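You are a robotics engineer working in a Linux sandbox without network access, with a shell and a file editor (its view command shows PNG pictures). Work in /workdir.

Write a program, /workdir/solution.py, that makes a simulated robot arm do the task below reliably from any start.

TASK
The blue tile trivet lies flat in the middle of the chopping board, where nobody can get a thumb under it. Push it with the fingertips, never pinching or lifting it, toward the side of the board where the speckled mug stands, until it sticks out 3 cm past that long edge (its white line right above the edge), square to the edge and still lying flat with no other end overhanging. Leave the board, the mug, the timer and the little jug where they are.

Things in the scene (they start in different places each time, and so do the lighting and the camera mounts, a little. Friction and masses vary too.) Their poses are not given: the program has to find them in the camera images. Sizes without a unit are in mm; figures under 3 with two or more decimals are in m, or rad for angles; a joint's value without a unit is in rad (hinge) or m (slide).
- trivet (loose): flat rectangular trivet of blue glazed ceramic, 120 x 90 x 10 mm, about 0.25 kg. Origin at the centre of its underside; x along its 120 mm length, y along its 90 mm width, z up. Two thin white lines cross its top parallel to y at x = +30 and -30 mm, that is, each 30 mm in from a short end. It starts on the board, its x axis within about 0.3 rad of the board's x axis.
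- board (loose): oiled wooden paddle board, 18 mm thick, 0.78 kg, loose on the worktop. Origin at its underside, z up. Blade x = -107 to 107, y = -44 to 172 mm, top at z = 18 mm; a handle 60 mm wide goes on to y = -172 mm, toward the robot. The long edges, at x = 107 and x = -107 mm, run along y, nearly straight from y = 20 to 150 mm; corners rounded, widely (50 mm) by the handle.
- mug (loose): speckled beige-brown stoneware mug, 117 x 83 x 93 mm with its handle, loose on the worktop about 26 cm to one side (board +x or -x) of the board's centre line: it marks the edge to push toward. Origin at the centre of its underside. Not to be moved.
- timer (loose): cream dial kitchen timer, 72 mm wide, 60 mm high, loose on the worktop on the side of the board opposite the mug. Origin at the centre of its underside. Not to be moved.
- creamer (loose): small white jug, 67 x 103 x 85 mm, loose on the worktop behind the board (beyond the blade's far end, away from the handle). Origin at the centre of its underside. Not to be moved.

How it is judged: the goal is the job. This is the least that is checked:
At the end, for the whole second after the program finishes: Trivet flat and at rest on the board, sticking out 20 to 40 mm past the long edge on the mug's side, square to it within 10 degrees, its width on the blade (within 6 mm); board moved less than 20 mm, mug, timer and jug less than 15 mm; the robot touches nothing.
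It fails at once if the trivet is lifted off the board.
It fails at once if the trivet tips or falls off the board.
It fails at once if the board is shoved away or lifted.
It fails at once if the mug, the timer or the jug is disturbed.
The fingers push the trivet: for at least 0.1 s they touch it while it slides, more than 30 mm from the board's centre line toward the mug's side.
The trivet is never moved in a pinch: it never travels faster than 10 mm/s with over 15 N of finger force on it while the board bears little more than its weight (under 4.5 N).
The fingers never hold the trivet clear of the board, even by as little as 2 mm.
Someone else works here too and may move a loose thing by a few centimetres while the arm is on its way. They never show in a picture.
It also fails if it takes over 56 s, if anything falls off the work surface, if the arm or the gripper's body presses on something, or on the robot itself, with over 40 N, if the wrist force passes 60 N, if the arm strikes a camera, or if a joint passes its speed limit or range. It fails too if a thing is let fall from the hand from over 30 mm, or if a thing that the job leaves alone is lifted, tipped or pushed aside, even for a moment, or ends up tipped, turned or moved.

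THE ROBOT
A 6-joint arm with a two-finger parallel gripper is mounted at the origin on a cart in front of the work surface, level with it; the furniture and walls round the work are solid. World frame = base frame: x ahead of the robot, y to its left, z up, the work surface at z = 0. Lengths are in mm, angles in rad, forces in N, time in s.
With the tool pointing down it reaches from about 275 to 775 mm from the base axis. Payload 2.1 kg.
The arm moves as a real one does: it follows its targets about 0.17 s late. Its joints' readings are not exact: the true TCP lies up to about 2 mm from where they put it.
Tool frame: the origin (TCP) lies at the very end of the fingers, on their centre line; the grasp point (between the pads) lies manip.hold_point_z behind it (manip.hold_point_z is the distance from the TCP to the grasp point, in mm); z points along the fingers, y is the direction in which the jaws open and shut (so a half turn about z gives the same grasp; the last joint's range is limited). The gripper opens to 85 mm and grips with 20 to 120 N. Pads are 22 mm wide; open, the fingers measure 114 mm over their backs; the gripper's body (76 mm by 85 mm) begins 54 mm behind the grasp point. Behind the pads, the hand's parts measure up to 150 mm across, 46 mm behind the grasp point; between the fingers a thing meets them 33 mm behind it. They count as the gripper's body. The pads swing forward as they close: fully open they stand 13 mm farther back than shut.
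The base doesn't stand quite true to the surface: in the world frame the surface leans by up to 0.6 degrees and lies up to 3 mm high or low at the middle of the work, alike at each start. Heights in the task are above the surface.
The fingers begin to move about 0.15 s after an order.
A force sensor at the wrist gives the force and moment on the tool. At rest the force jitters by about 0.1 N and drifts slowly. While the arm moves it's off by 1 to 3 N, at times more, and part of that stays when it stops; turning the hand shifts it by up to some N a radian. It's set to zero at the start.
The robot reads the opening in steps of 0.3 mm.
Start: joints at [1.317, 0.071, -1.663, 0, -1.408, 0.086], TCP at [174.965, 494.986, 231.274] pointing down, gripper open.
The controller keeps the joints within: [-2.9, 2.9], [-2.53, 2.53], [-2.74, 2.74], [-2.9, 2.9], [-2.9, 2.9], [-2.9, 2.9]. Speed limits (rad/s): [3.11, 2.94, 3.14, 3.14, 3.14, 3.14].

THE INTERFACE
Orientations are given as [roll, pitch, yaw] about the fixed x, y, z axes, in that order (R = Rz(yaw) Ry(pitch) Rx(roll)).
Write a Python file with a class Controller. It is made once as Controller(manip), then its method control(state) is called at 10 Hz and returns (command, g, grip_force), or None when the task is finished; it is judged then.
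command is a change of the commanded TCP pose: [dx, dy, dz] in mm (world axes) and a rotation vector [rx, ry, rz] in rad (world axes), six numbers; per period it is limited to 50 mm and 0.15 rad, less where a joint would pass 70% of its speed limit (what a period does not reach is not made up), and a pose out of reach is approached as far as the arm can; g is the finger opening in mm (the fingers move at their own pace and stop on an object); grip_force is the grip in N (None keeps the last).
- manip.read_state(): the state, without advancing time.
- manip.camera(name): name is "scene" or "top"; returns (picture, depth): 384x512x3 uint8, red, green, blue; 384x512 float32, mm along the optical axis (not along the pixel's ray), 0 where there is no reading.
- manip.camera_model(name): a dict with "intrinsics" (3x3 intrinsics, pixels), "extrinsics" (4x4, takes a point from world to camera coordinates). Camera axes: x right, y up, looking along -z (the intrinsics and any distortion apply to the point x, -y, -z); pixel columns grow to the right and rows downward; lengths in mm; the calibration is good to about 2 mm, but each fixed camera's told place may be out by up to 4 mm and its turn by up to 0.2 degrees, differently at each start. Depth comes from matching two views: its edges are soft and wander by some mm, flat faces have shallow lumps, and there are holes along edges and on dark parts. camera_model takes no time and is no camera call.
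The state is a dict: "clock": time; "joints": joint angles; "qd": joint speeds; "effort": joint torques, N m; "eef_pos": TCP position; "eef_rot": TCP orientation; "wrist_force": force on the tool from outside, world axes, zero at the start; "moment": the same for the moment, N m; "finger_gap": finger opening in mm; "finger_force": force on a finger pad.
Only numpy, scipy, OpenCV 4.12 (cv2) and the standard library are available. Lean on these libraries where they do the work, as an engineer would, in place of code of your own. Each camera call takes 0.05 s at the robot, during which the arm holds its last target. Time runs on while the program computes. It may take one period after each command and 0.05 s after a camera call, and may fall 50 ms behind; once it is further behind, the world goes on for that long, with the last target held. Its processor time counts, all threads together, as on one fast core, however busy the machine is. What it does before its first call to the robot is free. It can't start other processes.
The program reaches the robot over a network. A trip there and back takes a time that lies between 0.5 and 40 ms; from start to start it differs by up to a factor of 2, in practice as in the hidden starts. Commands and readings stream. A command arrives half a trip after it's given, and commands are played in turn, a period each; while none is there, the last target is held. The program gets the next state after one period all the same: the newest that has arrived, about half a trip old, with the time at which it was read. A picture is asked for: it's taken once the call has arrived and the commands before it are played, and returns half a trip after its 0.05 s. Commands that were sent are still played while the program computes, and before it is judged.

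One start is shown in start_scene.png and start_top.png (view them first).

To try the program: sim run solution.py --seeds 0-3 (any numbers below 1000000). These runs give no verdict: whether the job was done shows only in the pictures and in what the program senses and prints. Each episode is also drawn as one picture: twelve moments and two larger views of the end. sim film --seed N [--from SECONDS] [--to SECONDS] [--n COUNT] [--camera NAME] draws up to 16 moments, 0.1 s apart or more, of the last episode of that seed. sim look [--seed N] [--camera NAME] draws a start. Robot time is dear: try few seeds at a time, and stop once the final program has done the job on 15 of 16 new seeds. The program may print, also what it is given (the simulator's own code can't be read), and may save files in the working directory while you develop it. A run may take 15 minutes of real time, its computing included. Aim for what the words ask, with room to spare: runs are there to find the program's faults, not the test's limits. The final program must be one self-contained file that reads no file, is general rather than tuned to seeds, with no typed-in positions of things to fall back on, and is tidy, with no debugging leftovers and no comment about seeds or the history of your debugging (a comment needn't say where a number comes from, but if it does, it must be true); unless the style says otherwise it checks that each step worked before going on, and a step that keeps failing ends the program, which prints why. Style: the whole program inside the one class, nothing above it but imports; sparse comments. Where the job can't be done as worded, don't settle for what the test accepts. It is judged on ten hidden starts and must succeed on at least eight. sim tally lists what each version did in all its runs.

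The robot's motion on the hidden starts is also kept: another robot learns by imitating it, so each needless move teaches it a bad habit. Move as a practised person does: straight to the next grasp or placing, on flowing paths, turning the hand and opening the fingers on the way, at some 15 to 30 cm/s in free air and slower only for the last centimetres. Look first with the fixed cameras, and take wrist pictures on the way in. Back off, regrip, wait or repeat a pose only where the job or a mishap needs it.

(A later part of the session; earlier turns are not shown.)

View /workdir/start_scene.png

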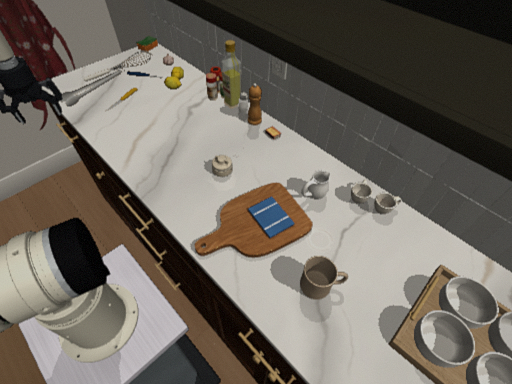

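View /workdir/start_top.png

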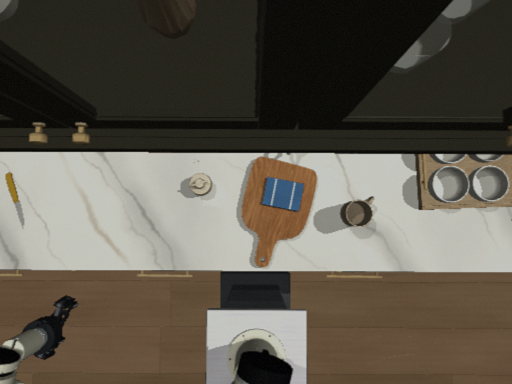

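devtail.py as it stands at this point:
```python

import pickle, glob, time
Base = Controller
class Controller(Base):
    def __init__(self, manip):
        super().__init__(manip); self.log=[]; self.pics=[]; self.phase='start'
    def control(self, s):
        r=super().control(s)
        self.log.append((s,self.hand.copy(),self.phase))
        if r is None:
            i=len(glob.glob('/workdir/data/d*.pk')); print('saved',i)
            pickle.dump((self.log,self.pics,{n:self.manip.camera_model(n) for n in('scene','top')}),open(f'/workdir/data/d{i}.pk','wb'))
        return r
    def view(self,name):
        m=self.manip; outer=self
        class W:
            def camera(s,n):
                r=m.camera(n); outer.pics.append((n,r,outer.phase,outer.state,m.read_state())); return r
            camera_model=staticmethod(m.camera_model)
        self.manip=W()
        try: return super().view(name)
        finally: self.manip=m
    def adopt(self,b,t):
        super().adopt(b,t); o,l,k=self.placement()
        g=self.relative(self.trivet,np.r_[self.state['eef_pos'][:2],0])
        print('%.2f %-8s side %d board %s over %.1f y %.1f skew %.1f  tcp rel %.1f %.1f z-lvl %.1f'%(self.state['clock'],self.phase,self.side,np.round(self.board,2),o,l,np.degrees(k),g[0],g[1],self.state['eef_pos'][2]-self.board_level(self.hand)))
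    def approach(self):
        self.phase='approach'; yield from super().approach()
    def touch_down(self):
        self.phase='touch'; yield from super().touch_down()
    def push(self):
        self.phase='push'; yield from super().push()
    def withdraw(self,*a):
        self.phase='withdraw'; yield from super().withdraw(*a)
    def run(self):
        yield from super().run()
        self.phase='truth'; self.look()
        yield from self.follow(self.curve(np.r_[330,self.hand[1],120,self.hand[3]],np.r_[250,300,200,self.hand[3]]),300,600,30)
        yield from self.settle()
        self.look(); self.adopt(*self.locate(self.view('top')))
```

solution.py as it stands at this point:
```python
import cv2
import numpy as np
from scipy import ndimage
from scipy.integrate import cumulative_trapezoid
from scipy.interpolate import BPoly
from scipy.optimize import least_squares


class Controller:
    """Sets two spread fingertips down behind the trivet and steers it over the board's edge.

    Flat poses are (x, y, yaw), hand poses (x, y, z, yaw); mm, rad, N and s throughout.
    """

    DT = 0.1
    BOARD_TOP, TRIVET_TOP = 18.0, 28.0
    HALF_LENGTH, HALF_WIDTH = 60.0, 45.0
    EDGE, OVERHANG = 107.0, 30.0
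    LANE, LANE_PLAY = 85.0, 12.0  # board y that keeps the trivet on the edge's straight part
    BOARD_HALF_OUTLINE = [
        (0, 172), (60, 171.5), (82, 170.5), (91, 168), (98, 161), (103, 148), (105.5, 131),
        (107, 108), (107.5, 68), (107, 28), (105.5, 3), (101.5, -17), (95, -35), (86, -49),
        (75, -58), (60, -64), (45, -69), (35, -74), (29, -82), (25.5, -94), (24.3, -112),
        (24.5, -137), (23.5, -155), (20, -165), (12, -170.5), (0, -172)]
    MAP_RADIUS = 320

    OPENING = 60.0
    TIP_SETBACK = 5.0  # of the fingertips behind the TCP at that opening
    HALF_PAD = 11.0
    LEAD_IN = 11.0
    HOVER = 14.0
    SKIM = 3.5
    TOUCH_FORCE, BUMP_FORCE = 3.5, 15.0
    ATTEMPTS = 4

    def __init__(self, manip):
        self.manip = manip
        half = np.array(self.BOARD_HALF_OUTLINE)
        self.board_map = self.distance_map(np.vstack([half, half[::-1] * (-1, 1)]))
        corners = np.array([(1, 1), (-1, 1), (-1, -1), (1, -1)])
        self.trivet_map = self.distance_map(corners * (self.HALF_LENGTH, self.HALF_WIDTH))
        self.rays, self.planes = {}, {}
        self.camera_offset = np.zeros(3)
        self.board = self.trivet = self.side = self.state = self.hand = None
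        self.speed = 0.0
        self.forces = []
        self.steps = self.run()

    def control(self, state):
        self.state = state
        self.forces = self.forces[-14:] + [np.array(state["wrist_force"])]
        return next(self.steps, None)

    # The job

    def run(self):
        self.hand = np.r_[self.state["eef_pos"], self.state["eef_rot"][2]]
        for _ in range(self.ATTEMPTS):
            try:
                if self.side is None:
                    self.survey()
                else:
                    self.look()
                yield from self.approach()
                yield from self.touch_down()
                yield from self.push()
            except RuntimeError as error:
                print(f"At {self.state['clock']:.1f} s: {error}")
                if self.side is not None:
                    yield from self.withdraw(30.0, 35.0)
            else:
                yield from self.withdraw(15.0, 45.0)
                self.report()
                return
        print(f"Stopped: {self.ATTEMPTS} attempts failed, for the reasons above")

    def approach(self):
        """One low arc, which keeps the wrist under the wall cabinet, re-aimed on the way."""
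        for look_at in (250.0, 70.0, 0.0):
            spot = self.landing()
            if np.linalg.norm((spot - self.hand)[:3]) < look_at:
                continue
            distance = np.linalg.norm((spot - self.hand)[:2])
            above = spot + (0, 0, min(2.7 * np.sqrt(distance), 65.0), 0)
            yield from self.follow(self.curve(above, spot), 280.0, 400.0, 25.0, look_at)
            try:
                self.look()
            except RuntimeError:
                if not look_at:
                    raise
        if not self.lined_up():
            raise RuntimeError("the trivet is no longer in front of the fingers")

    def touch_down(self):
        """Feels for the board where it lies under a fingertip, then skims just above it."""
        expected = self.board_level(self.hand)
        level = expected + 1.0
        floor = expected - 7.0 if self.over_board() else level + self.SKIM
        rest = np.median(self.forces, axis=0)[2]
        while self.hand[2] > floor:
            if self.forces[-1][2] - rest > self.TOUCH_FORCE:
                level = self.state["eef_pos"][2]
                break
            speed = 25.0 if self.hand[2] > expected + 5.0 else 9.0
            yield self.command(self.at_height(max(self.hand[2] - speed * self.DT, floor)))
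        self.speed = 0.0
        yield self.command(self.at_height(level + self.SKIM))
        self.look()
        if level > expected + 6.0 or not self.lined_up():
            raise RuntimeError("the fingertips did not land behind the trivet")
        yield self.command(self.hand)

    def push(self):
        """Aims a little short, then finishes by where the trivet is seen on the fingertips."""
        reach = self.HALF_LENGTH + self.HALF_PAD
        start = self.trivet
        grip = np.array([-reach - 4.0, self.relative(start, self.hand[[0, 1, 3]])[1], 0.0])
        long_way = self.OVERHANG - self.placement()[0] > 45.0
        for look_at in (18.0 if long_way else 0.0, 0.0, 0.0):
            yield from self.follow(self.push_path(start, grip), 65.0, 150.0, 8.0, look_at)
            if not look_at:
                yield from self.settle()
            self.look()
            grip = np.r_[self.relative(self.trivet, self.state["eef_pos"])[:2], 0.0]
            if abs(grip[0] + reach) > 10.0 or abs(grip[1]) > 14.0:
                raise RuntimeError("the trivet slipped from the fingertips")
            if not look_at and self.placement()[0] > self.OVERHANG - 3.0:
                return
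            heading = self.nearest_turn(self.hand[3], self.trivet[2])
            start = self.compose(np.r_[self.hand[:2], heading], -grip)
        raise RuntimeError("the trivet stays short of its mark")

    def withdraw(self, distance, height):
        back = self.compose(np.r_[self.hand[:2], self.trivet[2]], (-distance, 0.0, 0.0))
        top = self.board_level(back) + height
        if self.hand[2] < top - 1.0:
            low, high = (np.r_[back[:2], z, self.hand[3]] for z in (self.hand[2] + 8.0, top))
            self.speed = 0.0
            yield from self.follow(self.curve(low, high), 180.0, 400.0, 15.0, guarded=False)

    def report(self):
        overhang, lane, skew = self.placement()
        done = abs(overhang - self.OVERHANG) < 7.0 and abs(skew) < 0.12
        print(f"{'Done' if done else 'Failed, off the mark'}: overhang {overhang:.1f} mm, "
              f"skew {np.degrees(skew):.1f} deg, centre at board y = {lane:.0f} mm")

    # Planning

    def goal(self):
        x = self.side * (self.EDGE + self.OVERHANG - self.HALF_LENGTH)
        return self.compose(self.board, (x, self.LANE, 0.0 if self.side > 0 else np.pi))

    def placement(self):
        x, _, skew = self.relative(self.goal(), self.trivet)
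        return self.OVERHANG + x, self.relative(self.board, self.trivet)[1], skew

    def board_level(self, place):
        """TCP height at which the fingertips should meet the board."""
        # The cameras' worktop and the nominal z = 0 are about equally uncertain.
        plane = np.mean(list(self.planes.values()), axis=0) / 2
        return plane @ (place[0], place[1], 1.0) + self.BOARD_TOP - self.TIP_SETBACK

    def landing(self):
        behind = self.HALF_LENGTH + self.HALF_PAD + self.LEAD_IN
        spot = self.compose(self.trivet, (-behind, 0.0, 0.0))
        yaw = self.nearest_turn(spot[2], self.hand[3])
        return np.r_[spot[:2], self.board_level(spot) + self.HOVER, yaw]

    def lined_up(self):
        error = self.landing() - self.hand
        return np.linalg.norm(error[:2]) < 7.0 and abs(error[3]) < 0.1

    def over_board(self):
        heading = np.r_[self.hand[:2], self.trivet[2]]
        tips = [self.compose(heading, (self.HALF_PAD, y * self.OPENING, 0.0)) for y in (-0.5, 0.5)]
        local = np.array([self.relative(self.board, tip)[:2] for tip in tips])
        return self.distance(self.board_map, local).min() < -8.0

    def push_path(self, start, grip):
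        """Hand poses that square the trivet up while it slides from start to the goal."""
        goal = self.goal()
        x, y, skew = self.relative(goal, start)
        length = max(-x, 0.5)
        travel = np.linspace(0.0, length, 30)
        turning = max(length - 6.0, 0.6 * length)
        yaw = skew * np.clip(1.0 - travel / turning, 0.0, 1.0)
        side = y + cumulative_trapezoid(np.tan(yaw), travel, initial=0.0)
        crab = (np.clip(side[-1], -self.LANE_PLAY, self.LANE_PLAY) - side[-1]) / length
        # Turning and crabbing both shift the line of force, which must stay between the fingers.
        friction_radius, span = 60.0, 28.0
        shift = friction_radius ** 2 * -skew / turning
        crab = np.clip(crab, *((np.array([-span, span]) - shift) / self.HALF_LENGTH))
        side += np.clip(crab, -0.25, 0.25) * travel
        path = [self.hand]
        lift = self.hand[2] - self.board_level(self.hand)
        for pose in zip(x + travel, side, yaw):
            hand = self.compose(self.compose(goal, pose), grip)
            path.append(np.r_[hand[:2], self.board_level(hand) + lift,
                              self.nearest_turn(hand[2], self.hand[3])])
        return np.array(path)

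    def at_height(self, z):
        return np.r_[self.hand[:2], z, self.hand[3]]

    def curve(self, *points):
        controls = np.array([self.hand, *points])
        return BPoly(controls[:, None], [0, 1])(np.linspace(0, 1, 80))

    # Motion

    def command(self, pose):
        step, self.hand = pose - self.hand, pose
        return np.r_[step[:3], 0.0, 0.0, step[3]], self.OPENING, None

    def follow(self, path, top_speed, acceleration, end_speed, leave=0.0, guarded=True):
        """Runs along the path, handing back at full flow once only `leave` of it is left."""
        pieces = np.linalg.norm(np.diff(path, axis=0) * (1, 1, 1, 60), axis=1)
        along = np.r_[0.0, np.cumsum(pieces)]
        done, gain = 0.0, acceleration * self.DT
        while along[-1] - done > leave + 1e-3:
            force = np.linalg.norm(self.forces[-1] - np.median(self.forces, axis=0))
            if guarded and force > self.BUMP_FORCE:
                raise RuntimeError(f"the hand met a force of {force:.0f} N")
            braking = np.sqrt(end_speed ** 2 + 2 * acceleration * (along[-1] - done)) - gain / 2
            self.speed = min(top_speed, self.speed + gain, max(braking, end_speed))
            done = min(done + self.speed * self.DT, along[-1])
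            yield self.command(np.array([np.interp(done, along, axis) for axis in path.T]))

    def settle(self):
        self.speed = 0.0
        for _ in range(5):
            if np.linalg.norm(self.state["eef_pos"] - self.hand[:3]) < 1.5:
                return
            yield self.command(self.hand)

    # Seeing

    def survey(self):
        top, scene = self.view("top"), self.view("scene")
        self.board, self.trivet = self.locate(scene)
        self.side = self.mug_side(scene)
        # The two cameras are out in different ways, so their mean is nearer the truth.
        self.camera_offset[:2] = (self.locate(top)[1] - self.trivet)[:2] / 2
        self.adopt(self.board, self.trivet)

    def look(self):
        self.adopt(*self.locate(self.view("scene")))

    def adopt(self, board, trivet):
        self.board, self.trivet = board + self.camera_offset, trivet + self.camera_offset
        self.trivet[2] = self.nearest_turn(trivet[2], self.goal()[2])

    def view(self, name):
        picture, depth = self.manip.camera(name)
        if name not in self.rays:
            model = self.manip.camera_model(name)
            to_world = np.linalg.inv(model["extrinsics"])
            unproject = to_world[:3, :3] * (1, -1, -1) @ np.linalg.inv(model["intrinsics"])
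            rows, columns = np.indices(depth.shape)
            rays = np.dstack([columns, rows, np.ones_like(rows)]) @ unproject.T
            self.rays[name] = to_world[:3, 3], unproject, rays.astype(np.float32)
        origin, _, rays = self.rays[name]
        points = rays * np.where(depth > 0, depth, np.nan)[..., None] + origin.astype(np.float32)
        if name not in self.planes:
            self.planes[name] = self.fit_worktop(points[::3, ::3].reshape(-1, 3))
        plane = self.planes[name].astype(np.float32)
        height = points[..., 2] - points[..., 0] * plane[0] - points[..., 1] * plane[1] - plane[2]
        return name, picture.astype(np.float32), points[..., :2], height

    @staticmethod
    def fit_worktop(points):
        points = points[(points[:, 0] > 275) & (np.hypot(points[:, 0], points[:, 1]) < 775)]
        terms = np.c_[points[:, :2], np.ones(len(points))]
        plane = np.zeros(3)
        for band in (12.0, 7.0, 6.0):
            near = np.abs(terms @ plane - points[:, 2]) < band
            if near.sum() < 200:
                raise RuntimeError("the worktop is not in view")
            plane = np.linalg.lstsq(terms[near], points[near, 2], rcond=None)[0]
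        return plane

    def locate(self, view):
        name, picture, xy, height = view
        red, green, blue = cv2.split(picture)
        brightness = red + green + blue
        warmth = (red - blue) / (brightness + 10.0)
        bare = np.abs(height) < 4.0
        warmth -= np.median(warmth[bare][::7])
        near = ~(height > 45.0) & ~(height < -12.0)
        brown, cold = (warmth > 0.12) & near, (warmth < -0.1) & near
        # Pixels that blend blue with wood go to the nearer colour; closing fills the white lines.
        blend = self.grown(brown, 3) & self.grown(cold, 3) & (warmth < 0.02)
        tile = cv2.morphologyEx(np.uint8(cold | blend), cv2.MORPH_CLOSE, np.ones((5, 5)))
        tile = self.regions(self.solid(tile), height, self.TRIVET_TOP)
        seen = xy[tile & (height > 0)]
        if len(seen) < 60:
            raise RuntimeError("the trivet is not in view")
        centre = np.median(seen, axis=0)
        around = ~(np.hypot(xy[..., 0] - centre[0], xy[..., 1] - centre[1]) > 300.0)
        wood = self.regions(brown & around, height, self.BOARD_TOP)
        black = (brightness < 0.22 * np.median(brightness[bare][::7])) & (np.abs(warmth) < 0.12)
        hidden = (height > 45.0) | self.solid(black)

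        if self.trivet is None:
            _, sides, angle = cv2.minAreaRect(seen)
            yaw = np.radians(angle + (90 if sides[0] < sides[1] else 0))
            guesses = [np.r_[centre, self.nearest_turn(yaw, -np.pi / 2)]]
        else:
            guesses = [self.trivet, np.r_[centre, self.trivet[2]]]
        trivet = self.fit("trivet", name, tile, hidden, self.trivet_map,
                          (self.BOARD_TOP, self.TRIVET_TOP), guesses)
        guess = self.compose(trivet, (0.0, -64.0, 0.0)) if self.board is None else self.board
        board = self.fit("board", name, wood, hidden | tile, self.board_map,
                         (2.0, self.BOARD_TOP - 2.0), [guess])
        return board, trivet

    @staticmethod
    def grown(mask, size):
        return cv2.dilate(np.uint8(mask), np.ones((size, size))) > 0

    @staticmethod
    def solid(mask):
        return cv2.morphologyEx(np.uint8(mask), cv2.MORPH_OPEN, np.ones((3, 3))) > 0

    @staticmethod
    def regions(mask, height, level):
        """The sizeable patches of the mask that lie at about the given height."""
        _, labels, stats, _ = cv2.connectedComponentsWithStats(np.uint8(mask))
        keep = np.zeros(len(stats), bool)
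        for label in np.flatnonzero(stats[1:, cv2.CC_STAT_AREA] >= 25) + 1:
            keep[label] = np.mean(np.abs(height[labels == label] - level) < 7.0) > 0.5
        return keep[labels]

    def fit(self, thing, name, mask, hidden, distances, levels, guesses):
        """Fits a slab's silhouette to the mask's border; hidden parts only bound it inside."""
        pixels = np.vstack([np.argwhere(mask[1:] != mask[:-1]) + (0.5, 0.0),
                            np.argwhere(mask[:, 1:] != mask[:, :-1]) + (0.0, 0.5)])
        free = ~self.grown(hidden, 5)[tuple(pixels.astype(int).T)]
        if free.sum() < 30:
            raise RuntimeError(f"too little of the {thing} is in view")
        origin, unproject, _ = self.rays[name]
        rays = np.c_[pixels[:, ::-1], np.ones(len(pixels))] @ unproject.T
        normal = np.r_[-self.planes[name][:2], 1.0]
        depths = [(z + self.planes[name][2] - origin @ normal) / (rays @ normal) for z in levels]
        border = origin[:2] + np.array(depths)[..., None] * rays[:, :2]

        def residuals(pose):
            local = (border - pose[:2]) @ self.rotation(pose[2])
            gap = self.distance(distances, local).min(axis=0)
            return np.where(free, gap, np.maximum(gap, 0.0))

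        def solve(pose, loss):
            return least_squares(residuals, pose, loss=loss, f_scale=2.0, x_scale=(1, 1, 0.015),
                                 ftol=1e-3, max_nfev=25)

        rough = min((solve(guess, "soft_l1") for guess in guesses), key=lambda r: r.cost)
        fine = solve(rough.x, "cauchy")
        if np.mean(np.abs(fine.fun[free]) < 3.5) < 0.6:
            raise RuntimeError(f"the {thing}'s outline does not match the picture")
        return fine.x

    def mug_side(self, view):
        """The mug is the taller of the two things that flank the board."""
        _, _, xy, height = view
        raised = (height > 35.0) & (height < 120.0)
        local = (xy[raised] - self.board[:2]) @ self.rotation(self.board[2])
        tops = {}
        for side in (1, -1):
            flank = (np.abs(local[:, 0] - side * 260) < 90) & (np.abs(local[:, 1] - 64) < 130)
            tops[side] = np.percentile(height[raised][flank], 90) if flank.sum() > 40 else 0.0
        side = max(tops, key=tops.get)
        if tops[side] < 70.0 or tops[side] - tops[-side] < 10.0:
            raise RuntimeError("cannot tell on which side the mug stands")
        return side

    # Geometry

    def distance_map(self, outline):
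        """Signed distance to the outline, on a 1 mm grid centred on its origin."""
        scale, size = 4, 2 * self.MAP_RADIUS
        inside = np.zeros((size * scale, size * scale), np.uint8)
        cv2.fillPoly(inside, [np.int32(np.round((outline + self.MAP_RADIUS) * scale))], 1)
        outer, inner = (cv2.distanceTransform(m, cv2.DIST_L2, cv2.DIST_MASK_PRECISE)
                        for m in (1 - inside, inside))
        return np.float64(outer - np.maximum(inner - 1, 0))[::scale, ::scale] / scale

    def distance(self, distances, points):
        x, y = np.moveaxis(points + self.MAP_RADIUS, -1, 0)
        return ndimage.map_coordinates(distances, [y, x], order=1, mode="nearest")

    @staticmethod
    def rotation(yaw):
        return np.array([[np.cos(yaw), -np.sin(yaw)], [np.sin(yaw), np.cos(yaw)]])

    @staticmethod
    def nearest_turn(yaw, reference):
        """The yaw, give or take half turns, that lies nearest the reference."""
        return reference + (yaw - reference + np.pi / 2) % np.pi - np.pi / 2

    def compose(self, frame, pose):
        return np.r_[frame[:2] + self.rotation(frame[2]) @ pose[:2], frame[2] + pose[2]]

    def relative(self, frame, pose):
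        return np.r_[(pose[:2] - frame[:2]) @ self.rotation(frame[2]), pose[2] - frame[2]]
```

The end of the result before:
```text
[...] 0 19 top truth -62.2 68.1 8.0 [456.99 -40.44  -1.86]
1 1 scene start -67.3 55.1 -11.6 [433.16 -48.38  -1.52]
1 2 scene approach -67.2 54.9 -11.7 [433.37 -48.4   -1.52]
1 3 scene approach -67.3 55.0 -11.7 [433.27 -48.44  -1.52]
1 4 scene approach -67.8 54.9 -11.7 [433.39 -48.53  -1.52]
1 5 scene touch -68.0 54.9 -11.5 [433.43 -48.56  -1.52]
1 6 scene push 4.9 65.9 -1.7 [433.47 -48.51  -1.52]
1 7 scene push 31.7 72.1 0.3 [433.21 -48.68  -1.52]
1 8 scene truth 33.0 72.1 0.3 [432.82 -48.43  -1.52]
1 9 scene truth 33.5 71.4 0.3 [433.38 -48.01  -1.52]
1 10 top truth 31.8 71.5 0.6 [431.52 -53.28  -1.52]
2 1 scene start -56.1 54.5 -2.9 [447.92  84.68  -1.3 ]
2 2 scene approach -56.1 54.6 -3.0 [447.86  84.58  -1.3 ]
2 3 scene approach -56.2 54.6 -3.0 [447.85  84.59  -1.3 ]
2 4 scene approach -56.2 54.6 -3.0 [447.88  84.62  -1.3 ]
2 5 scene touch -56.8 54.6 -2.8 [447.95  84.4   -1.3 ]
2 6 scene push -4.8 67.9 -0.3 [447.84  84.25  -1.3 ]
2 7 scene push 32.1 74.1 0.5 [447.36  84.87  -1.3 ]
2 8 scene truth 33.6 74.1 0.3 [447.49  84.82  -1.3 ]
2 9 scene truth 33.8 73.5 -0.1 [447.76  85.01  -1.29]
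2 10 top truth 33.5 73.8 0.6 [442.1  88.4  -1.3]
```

```bash
cd /workdir; cat solution.py devtail.py > dev.py; sim run dev.py --seeds 4-9
```

```text
seed 4: ran (10.62 s, 0.06 s of it while the program computed)
  peaks (forces smoothed over 0.04 s; joint_speed as a share of its limit): {'wrist_N': 19.62, 'joint_speed': 0.3}
  printed:
    0.00 start    side 1 board [459.51   4.18  -1.82] over -41.2 y 53.2 skew -11.2  tcp rel -316.0 -521.3 z-lvl 218.7
    1.86 approach side 1 board [459.42   4.17  -1.82] over -41.3 y 53.3 skew -11.2  tcp rel -178.5 -214.0 z-lvl 129.0
    2.51 approach side 1 board [459.41   3.99  -1.82] over -41.3 y 53.2 skew -11.1  tcp rel -113.5 -70.5 z-lvl 72.4
    3.06 approach side 1 board [459.5    3.86  -1.82] over -41.7 y 53.2 skew -11.2  tcp rel -82.1 -3.4 z-lvl 22.3
    4.32 touch    side 1 board [459.41   3.78  -1.82] over -41.8 y 53.2 skew -11.1  tcp rel -81.8 0.2 z-lvl -0.1
    5.57 push     side 1 board [459.34   3.7   -1.82] over -3.8 y 60.3 skew -2.8  tcp rel -68.9 -0.1 z-lvl 3.7
    6.32 push     side 1 board [459.25   4.02  -1.82] over 28.8 y 67.8 skew 0.8  tcp rel -67.9 -0.2 z-lvl 3.7
    Done: overhang 28.8 mm, skew 0.8 deg, centre at board y = 68 mm
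    6.97 truth    side 1 board [459.28   3.7   -1.82] over 29.5 y 67.9 skew 0.9  tcp rel -83.2 0.4 z-lvl 37.8
    9.22 truth    side 1 board [459.48   4.45  -1.82] over 30.3 y 67.8 skew 1.0  tcp rel -317.5 -337.0 z-lvl 187.5
    9.22 truth    side 1 board [457.18   3.65  -1.83] over 28.9 y 67.3 skew 0.7  tcp rel -313.8 -337.9 z-lvl 187.5
    saved 4
seed 5: ran (10.32 s, 0.05 s of it while the program computed)
  peaks (forces smoothed over 0.04 s; joint_speed as a share of its limit): {'wrist_N': 20.59, 'joint_speed': 0.3}
  printed:
    0.00 start    side -1 board [458.94  56.65  -1.7 ] over -24.0 y 53.5 skew -15.4  tcp rel 258.3 476.6 z-lvl 219.6
    1.85 approach side -1 board [458.96  56.69  -1.7 ] over -24.0 y 53.5 skew -15.4  tcp rel 63.4 201.7 z-lvl 132.3
    2.61 approach side -1 board [458.87  56.05  -1.7 ] over -21.5 y 53.8 skew -14.9  tcp rel -45.5 53.7 z-lvl 66.5
    3.16 approach side -1 board [458.68  56.41  -1.7 ] over -24.7 y 55.8 skew -12.2  tcp rel -79.0 8.4 z-lvl 19.0
    4.31 touch    side -1 board [458.84  56.49  -1.7 ] over -25.5 y 54.5 skew -13.4  tcp rel -78.6 3.6 z-lvl 0.7
    5.46 push     side -1 board [458.76  56.19  -1.7 ] over 4.8 y 62.6 skew -3.6  tcp rel -71.8 0.6 z-lvl 4.3
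    6.11 push     side -1 board [458.64  56.38  -1.7 ] over 29.4 y 70.4 skew 2.2  tcp rel -71.9 3.2 z-lvl 4.3
    Done: overhang 29.4 mm, skew 2.2 deg, centre at board y = 70 mm
    6.76 truth    side -1 board [458.74  56.14  -1.7 ] over 29.8 y 69.6 skew 0.9  tcp rel -85.9 -0.3 z-lvl 38.0
    8.92 truth    side -1 board [458.92  56.29  -1.7 ] over 32.4 y 68.7 skew 0.9  tcp rel 138.6 305.0 z-lvl 188.1
    8.92 truth    side -1 board [455.15  54.69  -1.71] over 30.1 y 68.5 skew 0.7  tcp rel 141.0 302.6 z-lvl 188.1
    saved 3
seed 6: ran (11.75 s, 0.09 s of it while the program computed)
  peaks (forces smoothed over 0.04 s; joint_speed as a share of its limit): {'wrist_N': 15.78, 'joint_speed': 0.31}
  printed:
    0.00 start    side -1 board [449.81 -28.09  -1.64] over -71.7 y 60.4 skew -6.0  tcp rel 484.7 425.5 z-lvl 218.4
    2.29 approach side -1 board [449.73 -28.16  -1.64] over -71.7 y 60.5 skew -6.1  tcp rel 124.8 155.7 z-lvl 120.4
    3.04 approach side -1 board [449.89 -28.35  -1.64] over -70.4 y 60.4 skew -6.3  tcp rel -25.7 43.6 z-lvl 65.5
    3.60 approach side -1 board [449.5  -28.34  -1.64] over -73.0 y 61.2 skew -6.0  tcp rel -77.9 3.4 z-lvl 20.1
    4.85 touch    side -1 board [449.57 -28.21  -1.64] over -73.3 y 61.0 skew -5.9  tcp rel -79.4 1.1 z-lvl -0.7
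    6.60 push     side -1 board [449.76 -28.49  -1.65] over -1.7 y 69.2 skew -0.4  tcp rel -68.7 0.6 z-lvl 3.1
    7.25 push     side -1 board [449.8  -28.39  -1.65] over 28.9 y 72.0 skew 0.3  tcp rel -68.9 0.1 z-lvl 3.1
    Done: overhang 28.9 mm, skew 0.3 deg, centre at board y = 72 mm
    8.00 truth    side -1 board [449.89 -28.55  -1.65] over 30.0 y 71.9 skew 1.4  tcp rel -83.3 0.9 z-lvl 42.9
    10.35 truth    side -1 board [449.84 -28.33  -1.65] over 32.5 y 71.2 skew 1.6  tcp rel 240.2 287.6 z-lvl 186.9
    10.35 truth    side -1 board [448.86 -31.74  -1.64] over 32.2 y 71.2 skew 0.8  tcp rel 239.6 290.4 z-lvl 186.9
    saved 6
seed 7: ran (10.33 s, 0.07 s of it while the program computed)
  peaks (forces smoothed over 0.04 s; joint_speed as a share of its limit): {'wrist_N': 16.71, 'joint_speed': 0.29}
  printed:
    0.00 start    side 1 board [452.43  73.82  -1.74] over -56.6 y 67.3 skew 11.0  tcp rel -431.7 -334.1 z-lvl 219.7
    1.57 approach side 1 board [452.33  73.8   -1.74] over -56.7 y 67.4 skew 11.0  tcp rel -250.6 -159.7 z-lvl 139.6
    2.23 approach side 1 board [452.34  73.86  -1.73] over -56.5 y 67.4 skew 10.9  tcp rel -137.8 -53.3 z-lvl 75.9
    2.77 approach side 1 board [452.2   73.35  -1.74] over -57.9 y 67.3 skew 11.3  tcp rel -83.4 -2.6 z-lvl 22.9
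    3.92 touch    side 1 board [452.19  73.4   -1.74] over -57.8 y 67.3 skew 11.3  tcp rel -81.5 0.5 z-lvl 0.4
    5.47 push     side 1 board [452.14  73.29  -1.74] over -3.9 y 73.8 skew 2.6  tcp rel -67.5 0.9 z-lvl 4.2
    6.22 push     side 1 board [451.99  73.7   -1.73] over 29.7 y 74.0 skew 0.4  tcp rel -67.1 2.2 z-lvl 4.2
    Done: overhang 29.7 mm, skew 0.4 deg, centre at board y = 74 mm
    6.88 truth    side 1 board [452.21  73.33  -1.73] over 29.7 y 74.1 skew 0.5  tcp rel -81.9 2.7 z-lvl 38.0
    8.93 truth    side 1 board [452.46  74.06  -1.73] over 31.2 y 73.9 skew 0.4  tcp rel -269.6 -307.5 z-lvl 188.2
    8.93 truth    side 1 board [453.35  70.49  -1.73] over 29.6 y 74.2 skew 0.7  tcp rel -273.1 -307.8 z-lvl 188.2
    saved 5
seed 8: ran (10.02 s, 0.05 s of it while the program computed)
  peaks (forces smoothed over 0.04 s; joint_speed as a share of its limit): {'wrist_N': 21.1, 'joint_speed': 0.28}
  printed:
    0.00 start    side 1 board [442.06  87.67  -1.39] over -28.1 y 53.6 skew -4.7  tcp rel -444.8 -283.0 z-lvl 218.4
    1.45 approach side 1 board [442.1   87.74  -1.39] over -28.1 y 53.6 skew -4.7  tcp rel -269.0 -144.7 z-lvl 143.9
    2.11 approach side 1 board [441.91  87.7   -1.4 ] over -28.1 y 53.8 skew -4.6  tcp rel -146.6 -49.9 z-lvl 79.2
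    2.76 approach side 1 board [441.88  87.58  -1.4 ] over -28.4 y 54.2 skew -4.7  tcp rel -82.8 -2.0 z-lvl 18.2
    4.11 touch    side 1 board [441.94  87.45  -1.4 ] over -28.7 y 54.0 skew -4.7  tcp rel -82.0 -0.4 z-lvl -1.0
    5.26 push     side 1 board [442.09  87.03  -1.4 ] over 3.5 y 60.4 skew -1.1  tcp rel -70.3 0.5 z-lvl 2.7
    5.91 push     side 1 board [441.7   87.58  -1.39] over 29.1 y 67.5 skew 1.4  tcp rel -69.2 1.3 z-lvl 2.7
    Done: overhang 29.1 mm, skew 1.4 deg, centre at board y = 67 mm
    6.67 truth    side 1 board [441.92  87.48  -1.4 ] over 29.9 y 67.6 skew 1.0  tcp rel -84.7 1.2 z-lvl 42.9
    8.62 truth    side 1 board [442.03  87.81  -1.39] over 30.4 y 67.4 skew 0.8  tcp rel -322.1 -214.2 z-lvl 186.8
    8.62 truth    side 1 board [437.94  87.08  -1.4 ] over 30.2 y 66.8 skew 0.7  tcp rel -321.0 -211.0 z-lvl 186.8
    saved 7
seed 9: ran (11.31 s, 0.05 s of it while the program computed)
  peaks (forces smoothed over 0.04 s; joint_speed as a share of its limit): {'wrist_N': 13.42, 'joint_speed': 0.31}
  printed:
    0.00 start    side -1 board [462.4  -35.15  -1.4 ] over -58.4 y 68.3 skew 14.3  tcp rel 629.0 111.7 z-lvl 218.7
    2.35 approach side -1 board [462.41 -35.2   -1.4 ] over -58.3 y 68.3 skew 14.3  tcp rel 158.7 37.7 z-lvl 115.8
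    3.00 approach side -1 board [462.16 -35.22  -1.4 ] over -58.2 y 68.9 skew 14.0  tcp rel -0.2 13.4 z-lvl 69.3
    3.55 approach side -1 board [462.15 -35.47  -1.4 ] over -58.5 y 68.9 skew 15.1  tcp rel -77.4 2.9 z-lvl 23.1
    4.71 touch    side -1 board [462.02 -35.47  -1.4 ] over -58.8 y 68.9 skew 15.1  tcp rel -81.2 1.0 z-lvl 0.2
    6.26 push     side -1 board [461.98 -35.67  -1.41] over 1.1 y 68.4 skew 5.7  tcp rel -71.5 2.5 z-lvl 4.1
    6.91 push     side -1 board [462.16 -35.8   -1.41] over 30.3 y 69.5 skew 1.4  tcp rel -72.4 0.8 z-lvl 4.1
    Done: overhang 30.3 mm, skew 1.4 deg, centre at board y = 69 mm
    7.56 truth    side -1 board [462.12 -35.63  -1.41] over 30.8 y 69.8 skew 0.4  tcp rel -87.0 -1.0 z-lvl 37.9
    9.91 truth    side -1 board [462.48 -35.53  -1.41] over 32.5 y 69.1 skew 0.7  tcp rel 287.9 220.1 z-lvl 187.5
    9.91 truth    side -1 board [467.56 -38.37  -1.41] over 31.6 y 69.1 skew 0.3  tcp rel 290.7 226.9 z-lvl 187.5
    saved 8
seed 4 drawn, picture: /workdir/pics/film_18_4.png
seed 5 drawn, picture: /workdir/pics/film_18_5.png
seed 6 drawn, picture: /workdir/pics/film_18_6.png
seed 7 drawn, picture: /workdir/pics/film_18_7.png
seed 8 drawn, picture: /workdir/pics/film_18_8.png
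seed 9 drawn, picture: /workdir/pics/film_18_9.png
6 run
```

```bash
cd /workdir; python3 show.py 3 4 5 6 7 >/dev/null
```

View /workdir/data/r.png

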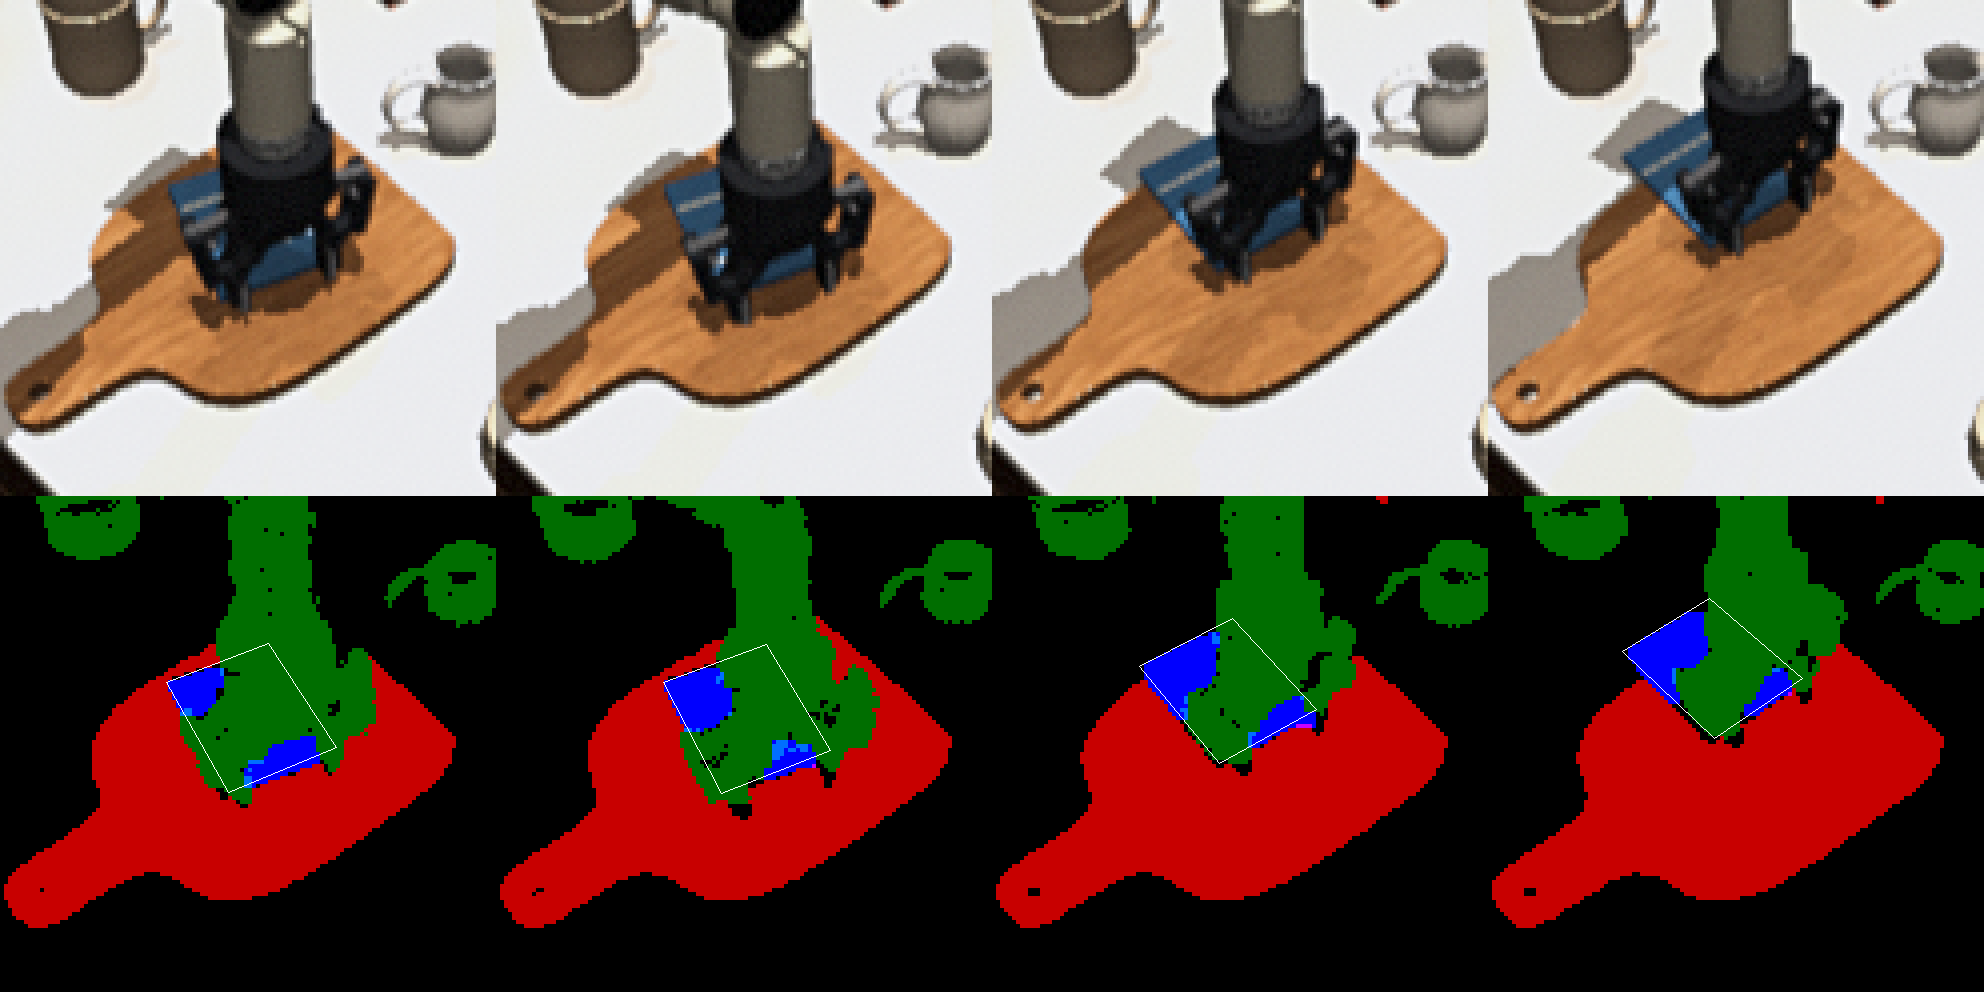

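```bash
cd /workdir; python3 - <<'E'
s=open('solution.py').read()
def between(a,b,new):
    global s
    i=s.index(a); j=s.index(b,i); s=s[:i]+new+s[j:]
between("    def run(self):","    def touch_down",'''    def run(self):
        self.hand = np.r_[self.state["eef_pos"], self.state["eef_rot"][2]]
        for _ in range(self.ATTEMPTS):
            try:
                if self.side is None:
                    self.survey()
                elif self.look(self.trivet) and self.far_enough():
                    break
                yield from self.approach()
                yield from self.touch_down()
                yield from self.push()
                yield from self.withdraw(15.0, 45.0)
                break
            except RuntimeError as error:
                print(f"At {self.state['clock']:.1f} s: {error}")
                if self.side is not None:
                    yield from self.withdraw(30.0, 35.0)
        else:
            print(f"Stopped: {self.ATTEMPTS} attempts failed, for the reasons above")
            return
        self.report()

    def approach(self):
        """One low arc, which keeps the wrist under the wall cabinet, re-aimed on the way."""
        for look_at in (250.0, 70.0, 0.0):
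            spot = self.landing()
            if np.linalg.norm((spot - self.hand)[:3]) < look_at:
                continue
            distance = np.linalg.norm((spot - self.hand)[:2])
            above = spot + (0, 0, min(2.7 * np.sqrt(distance), 65.0), 0)
            yield from self.follow(self.curve(above, spot), 280.0, 400.0, 25.0, look_at)
            self.watch()
        if not self.lined_up():
            raise RuntimeError("the trivet is no longer in front of the fingers")

''')
s=s.replace('''        self.look()
        if level > expected''','''        self.watch()
        if level > expected''')
between("    def push(self):","    def withdraw",'''    def push(self):
        """Aims a little short, then finishes by where the trivet is seen on the fingertips."""
        reach = self.HALF_LENGTH + self.HALF_PAD
        start = self.trivet
        grip = np.array([-reach - 4.0, self.relative(start, self.hand[[0, 1, 3]])[1], 0.0])
        long_way = self.OVERHANG - self.placement()[0] > 45.0
        for look_at in (18.0 if long_way else 0.0, 0.0, 0.0):
            yield from self.follow(self.push_path(start, grip), 65.0, 150.0, 8.0, look_at)
            if not look_at:
                yield from self.settle()
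            tcp = self.state["eef_pos"]
            self.trivet = self.ahead_of(tcp, self.state["eef_rot"][2], grip)
            if self.look(self.trivet):
                grip = np.r_[self.relative(self.trivet, tcp)[:2], 0.0]
                if abs(grip[0] + reach) > 10.0 or abs(grip[1]) > 14.0:
                    raise RuntimeError("the trivet slipped from the fingertips")
                if not look_at and self.far_enough():
                    return
            elif not look_at:
                raise RuntimeError("the trivet cannot be made out past the hand")
            start = self.ahead_of(self.hand, self.hand[3], grip)
        raise RuntimeError("the trivet stays short of its mark")

''')
s=s.replace('''    def board_level(''','''    def far_enough(self):
        return self.placement()[0] > self.OVERHANG - 3.0

    def ahead_of(self, tcp, yaw, grip):
        """Pose of a trivet that rests squarely against both fingertips."""
        return self.compose(np.r_[tcp[:2], self.nearest_turn(yaw, self.trivet[2])], -grip)

    def board_level(''')
between("    def survey(self):","    def view(",'''    def survey(self):
        top, scene = self.view("top"), self.view("scene")
        found, second = self.locate(scene), self.locate(top)
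        if found is None:
            raise RuntimeError("the board and the trivet cannot be made out")
        self.board, self.trivet = found
        self.side = self.mug_side(scene)
        self.trivet[2] = self.nearest_turn(self.trivet[2], self.goal()[2])
        if second is not None:
            # The two cameras are out in different ways, so their mean is nearer the truth.
            offset = (second[1] - self.trivet)[:2] / 2
            for place in (self.rays["scene"][0], self.board, self.trivet):
                place[:2] += offset

    def look(self, expected):
        found = self.locate(self.view("scene"), expected)
        if found is not None:
            self.board, self.trivet = found
        return found is not None

    def watch(self):
        """Keeps the earlier, less hidden sighting unless something has really been moved."""
        earlier = self.board, self.trivet
        self.look(self.trivet)
        change = np.array([self.board, self.trivet]) - earlier
        if np.hypot(change[:, 0], change[:, 1]).max() < 5.0 and np.abs(change[:, 2]).max() < 0.09:
            self.board, self.trivet = earlier

''')
s=s.replace("        self.camera_offset = np.zeros(3)\n","")
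s=s.replace('''    def locate(self, view):
''','''    def locate(self, view, expected=None):
        """Poses of board and trivet, or None if the picture does not settle them."""
''')
s=s.replace('''        if len(seen) < 60:
            raise RuntimeError("the trivet is not in view")
''','''        if len(seen) < 25:
            return None
''')
between("        if self.trivet is None:","    @staticmethod\n    def grown",'''        if expected is None:
            _, sides, angle = cv2.minAreaRect(seen)
            yaw = np.radians(angle + (90 if sides[0] < sides[1] else 0))
            guesses = [np.r_[centre, yaw]]
        else:
            guesses = [expected, np.r_[centre, expected[2]]]
        trivet = self.fit(name, tile, hidden, self.trivet_map,
                          (self.BOARD_TOP, self.TRIVET_TOP), guesses)
        if trivet is None:
            return None
        # The board lies roughly square under the trivet, its handle toward the robot.
        under = np.r_[trivet[:2], self.nearest_turn(trivet[2], -np.pi / 2)]
        guess = self.compose(under, (0.0, -64.0, 0.0)) if expected is None else self.board
        board = self.fit(name, wood, hidden | tile, self.board_map,
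                         (2.0, self.BOARD_TOP - 2.0), [guess])
        return None if board is None else (board, trivet)

''')
s=s.replace("def fit(self, thing, name,","def fit(self, name,")
s=s.replace('''        if free.sum() < 30:
            raise RuntimeError(f"too little of the {thing} is in view")
''','''        if free.sum() < 20:
            return None
''')
s=s.replace('''            return np.where(free, gap, np.maximum(gap, 0.0))
''','''            # A weak pull toward the first guess holds whatever the picture leaves open.
            pull = np.tile((pose - guesses[0]) * (0.5, 0.5, 30.0), 3)
            return np.r_[np.where(free, gap, np.maximum(gap, 0.0)), pull]
''')
s=s.replace('''        if np.mean(np.abs(fine.fun[free]) < 3.5) < 0.6:
            raise RuntimeError(f"the {thing}'s outline does not match the picture")
        return fine.x
''','''        matched = np.abs(fine.fun[:len(free)][free]) < 3.5
        return fine.x if matched.mean() > 0.6 else None
''')
open('solution.py','w').write(s)

d=open('devtail.py').read()
i=d.index("    def adopt"); j=d.index("    def approach")
d=d[:i]+'''    def look(self,e):
        r=super().look(e); self.say(r); return r
    def survey(self):
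        super().survey(); self.say(True)
    def say(self,r):
        o,l,k=self.placement()
        g=self.relative(self.trivet,np.r_[self.state['eef_pos'][:2],0])
        print('%.2f %-8s %s side %d board %s over %.1f y %.1f skew %.1f  tcp rel %.1f %.1f z-lvl %.1f'%(self.state['clock'],self.phase,'' if r else 'UNSEEN',self.side,np.round(self.board,2),o,l,np.degrees(k),g[0],g[1],self.state['eef_pos'][2]-self.board_level(self.hand)))
'''+d[j:]
d=d.replace("self.phase='truth'; self.look()","self.phase='truth'").replace("self.look(); self.adopt(*self.locate(self.view('top')))","self.look(self.trivet); self.board,self.trivet=self.locate(self.view('top'),self.trivet); self.say(True)")
open('devtail.py','w').write(d)
E
cat > rob.py <<'E'
import pickle,sys,numpy as np,time,glob
from solution import Controller
rng=np.random.default_rng(0)
for i in map(int,sys.argv[1:]):
    log,pics,cm=pickle.load(open(f'data/d{i}.pk','rb'))
    class M:
        def camera(s,n): return s.q.pop(0)
        def camera_model(s,n): return cm[n]
    m=M(); c=Controller(m); m.q=[pics[0][1],pics[1][1]]; c.survey()
    b0,t0=c.board.copy(),c.trivet.copy(); out=[]
    for k in range(2,6):
        m.q=[pics[k][1]]; v=c.view('scene'); c.board=b0
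        r=c.locate(v,t0); e=(r[1]-t0)*[1,1,57.3]
        bad=none=0; tm=0
        for n in range(16):
            a=rng.uniform(0,6.28); d=np.r_[rng.uniform(15,50)*np.array([np.cos(a),np.sin(a)]),rng.uniform(-.25,.25)]
            c.board=b0+d*(n%2); t=time.process_time(); r=c.locate(v,t0+d); tm=max(tm,time.process_time()-t)
            if r is None: none+=1
            elif np.abs((r[1]-t0)*[1,1,60]).max()>6 or np.abs((r[0]-b0)*[1,1,100]).max()>4: bad+=1
        out.append('%s bad %d none %d %.0fms'%(np.round(e,1),bad,none,tm*1e3))
    print(i,c.side,' | '.join(out))
E
python3 rob.py 1 2 3 4 5 6 7 8; sim tally; time sim look --seed 20 --camera top
```

```text
1 1 [ 0.   0.  -0.1] bad 0 none 0 30ms | [ 0.   0.  -0.1] bad 0 none 0 38ms | [ 0.1  0.4 -0.2] bad 0 none 0 31ms | [ 0.1  0.5 -0. ] bad 0 none 0 39ms
2 1 [0. 0. 0.] bad 0 none 0 32ms | [0.  0.1 0. ] bad 0 none 0 31ms | [ 0.   0.1 -0. ] bad 0 none 0 30ms | [-0.1  0.4  0.1] bad 0 none 0 31ms
3 -1 [ 0.1  0.3 -0. ] bad 0 none 0 36ms | [0.8 1.8 0.2] bad 0 none 0 36ms | [ 1.4 -1.1  2.3] bad 0 none 0 37ms | [ 0.5 -1.6  1.4] bad 0 none 0 38ms
4 1 [ 0.1  0.1 -0. ] bad 0 none 0 53ms | [-0.  -0.1  0. ] bad 0 none 0 53ms | [0.2 0.3 0.1] bad 0 none 0 48ms | [0.1 0.2 0.1] bad 0 none 0 49ms
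5 1 [ 0.   0.1 -0. ] bad 0 none 0 37ms | [ 0.   0.1 -0. ] bad 0 none 0 31ms | [0.  0.8 0.2] bad 0 none 0 32ms | [0.  0.7 0.2] bad 0 none 0 33ms
6 -1 [ 0.   0.  -0.2] bad 0 none 0 89ms | [ 0.2  1.2 -0.2] bad 0 none 0 86ms | [ 0.5 -1.5 -0. ] bad 0 none 0 67ms | [ 0.4 -1.4  0.2] bad 0 none 0 35ms
7 1 [ 0.1  0.1 -0. ] bad 0 none 0 29ms | [0.1 0.1 0.1] bad 0 none 0 99ms | [ 0.3  0.2 -0.1] bad 0 none 0 46ms | [ 0.2  0.2 -0.2] bad 0 none 0 41ms
8 -1 [ 0.   0.  -0.1] bad 0 none 0 53ms | [ 0.4  0.3 -0.3] bad 0 none 0 32ms | [ 0.4 -0.3  0.8] bad 0 none 0 33ms | [ 0.4 -0.6  0.7] bad 0 none 0 33ms
version 1, grab.py: 1 runs, on seeds 0; peak wrist force 0 N, highest fall 0 mm, largest shift of a thing to be left alone 0 mm
version 2, grab.py: 7 runs, on seeds 1-7; peak wrist force 0 N, highest fall 0 mm, largest shift of a thing to be left alone 0 mm
version 3, probe.py: 1 runs, on seeds 0; peak wrist force 0 N, highest fall 0 mm, largest shift of a thing to be left alone 0 mm
version 4, dev.py: 1 runs, on seeds 0; peak wrist force 21 N, highest fall 0 mm, largest shift of a thing to be left alone 0 mm
version 5, dev.py: 2 runs, on seeds 1,3; peak wrist force 20 N, highest fall 0 mm, largest shift of a thing to be left alone 0 mm
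version 6, dev.py: 6 runs, on seeds 4-9; peak wrist force 21 N, highest fall 0 mm, largest shift of a thing to be left alone 0 mm
The program as it stands hasn't run.
picture: /workdir/pics/look_1.png

real	0m2.299s
user	0m0.030s
sys	0m0.007s
```

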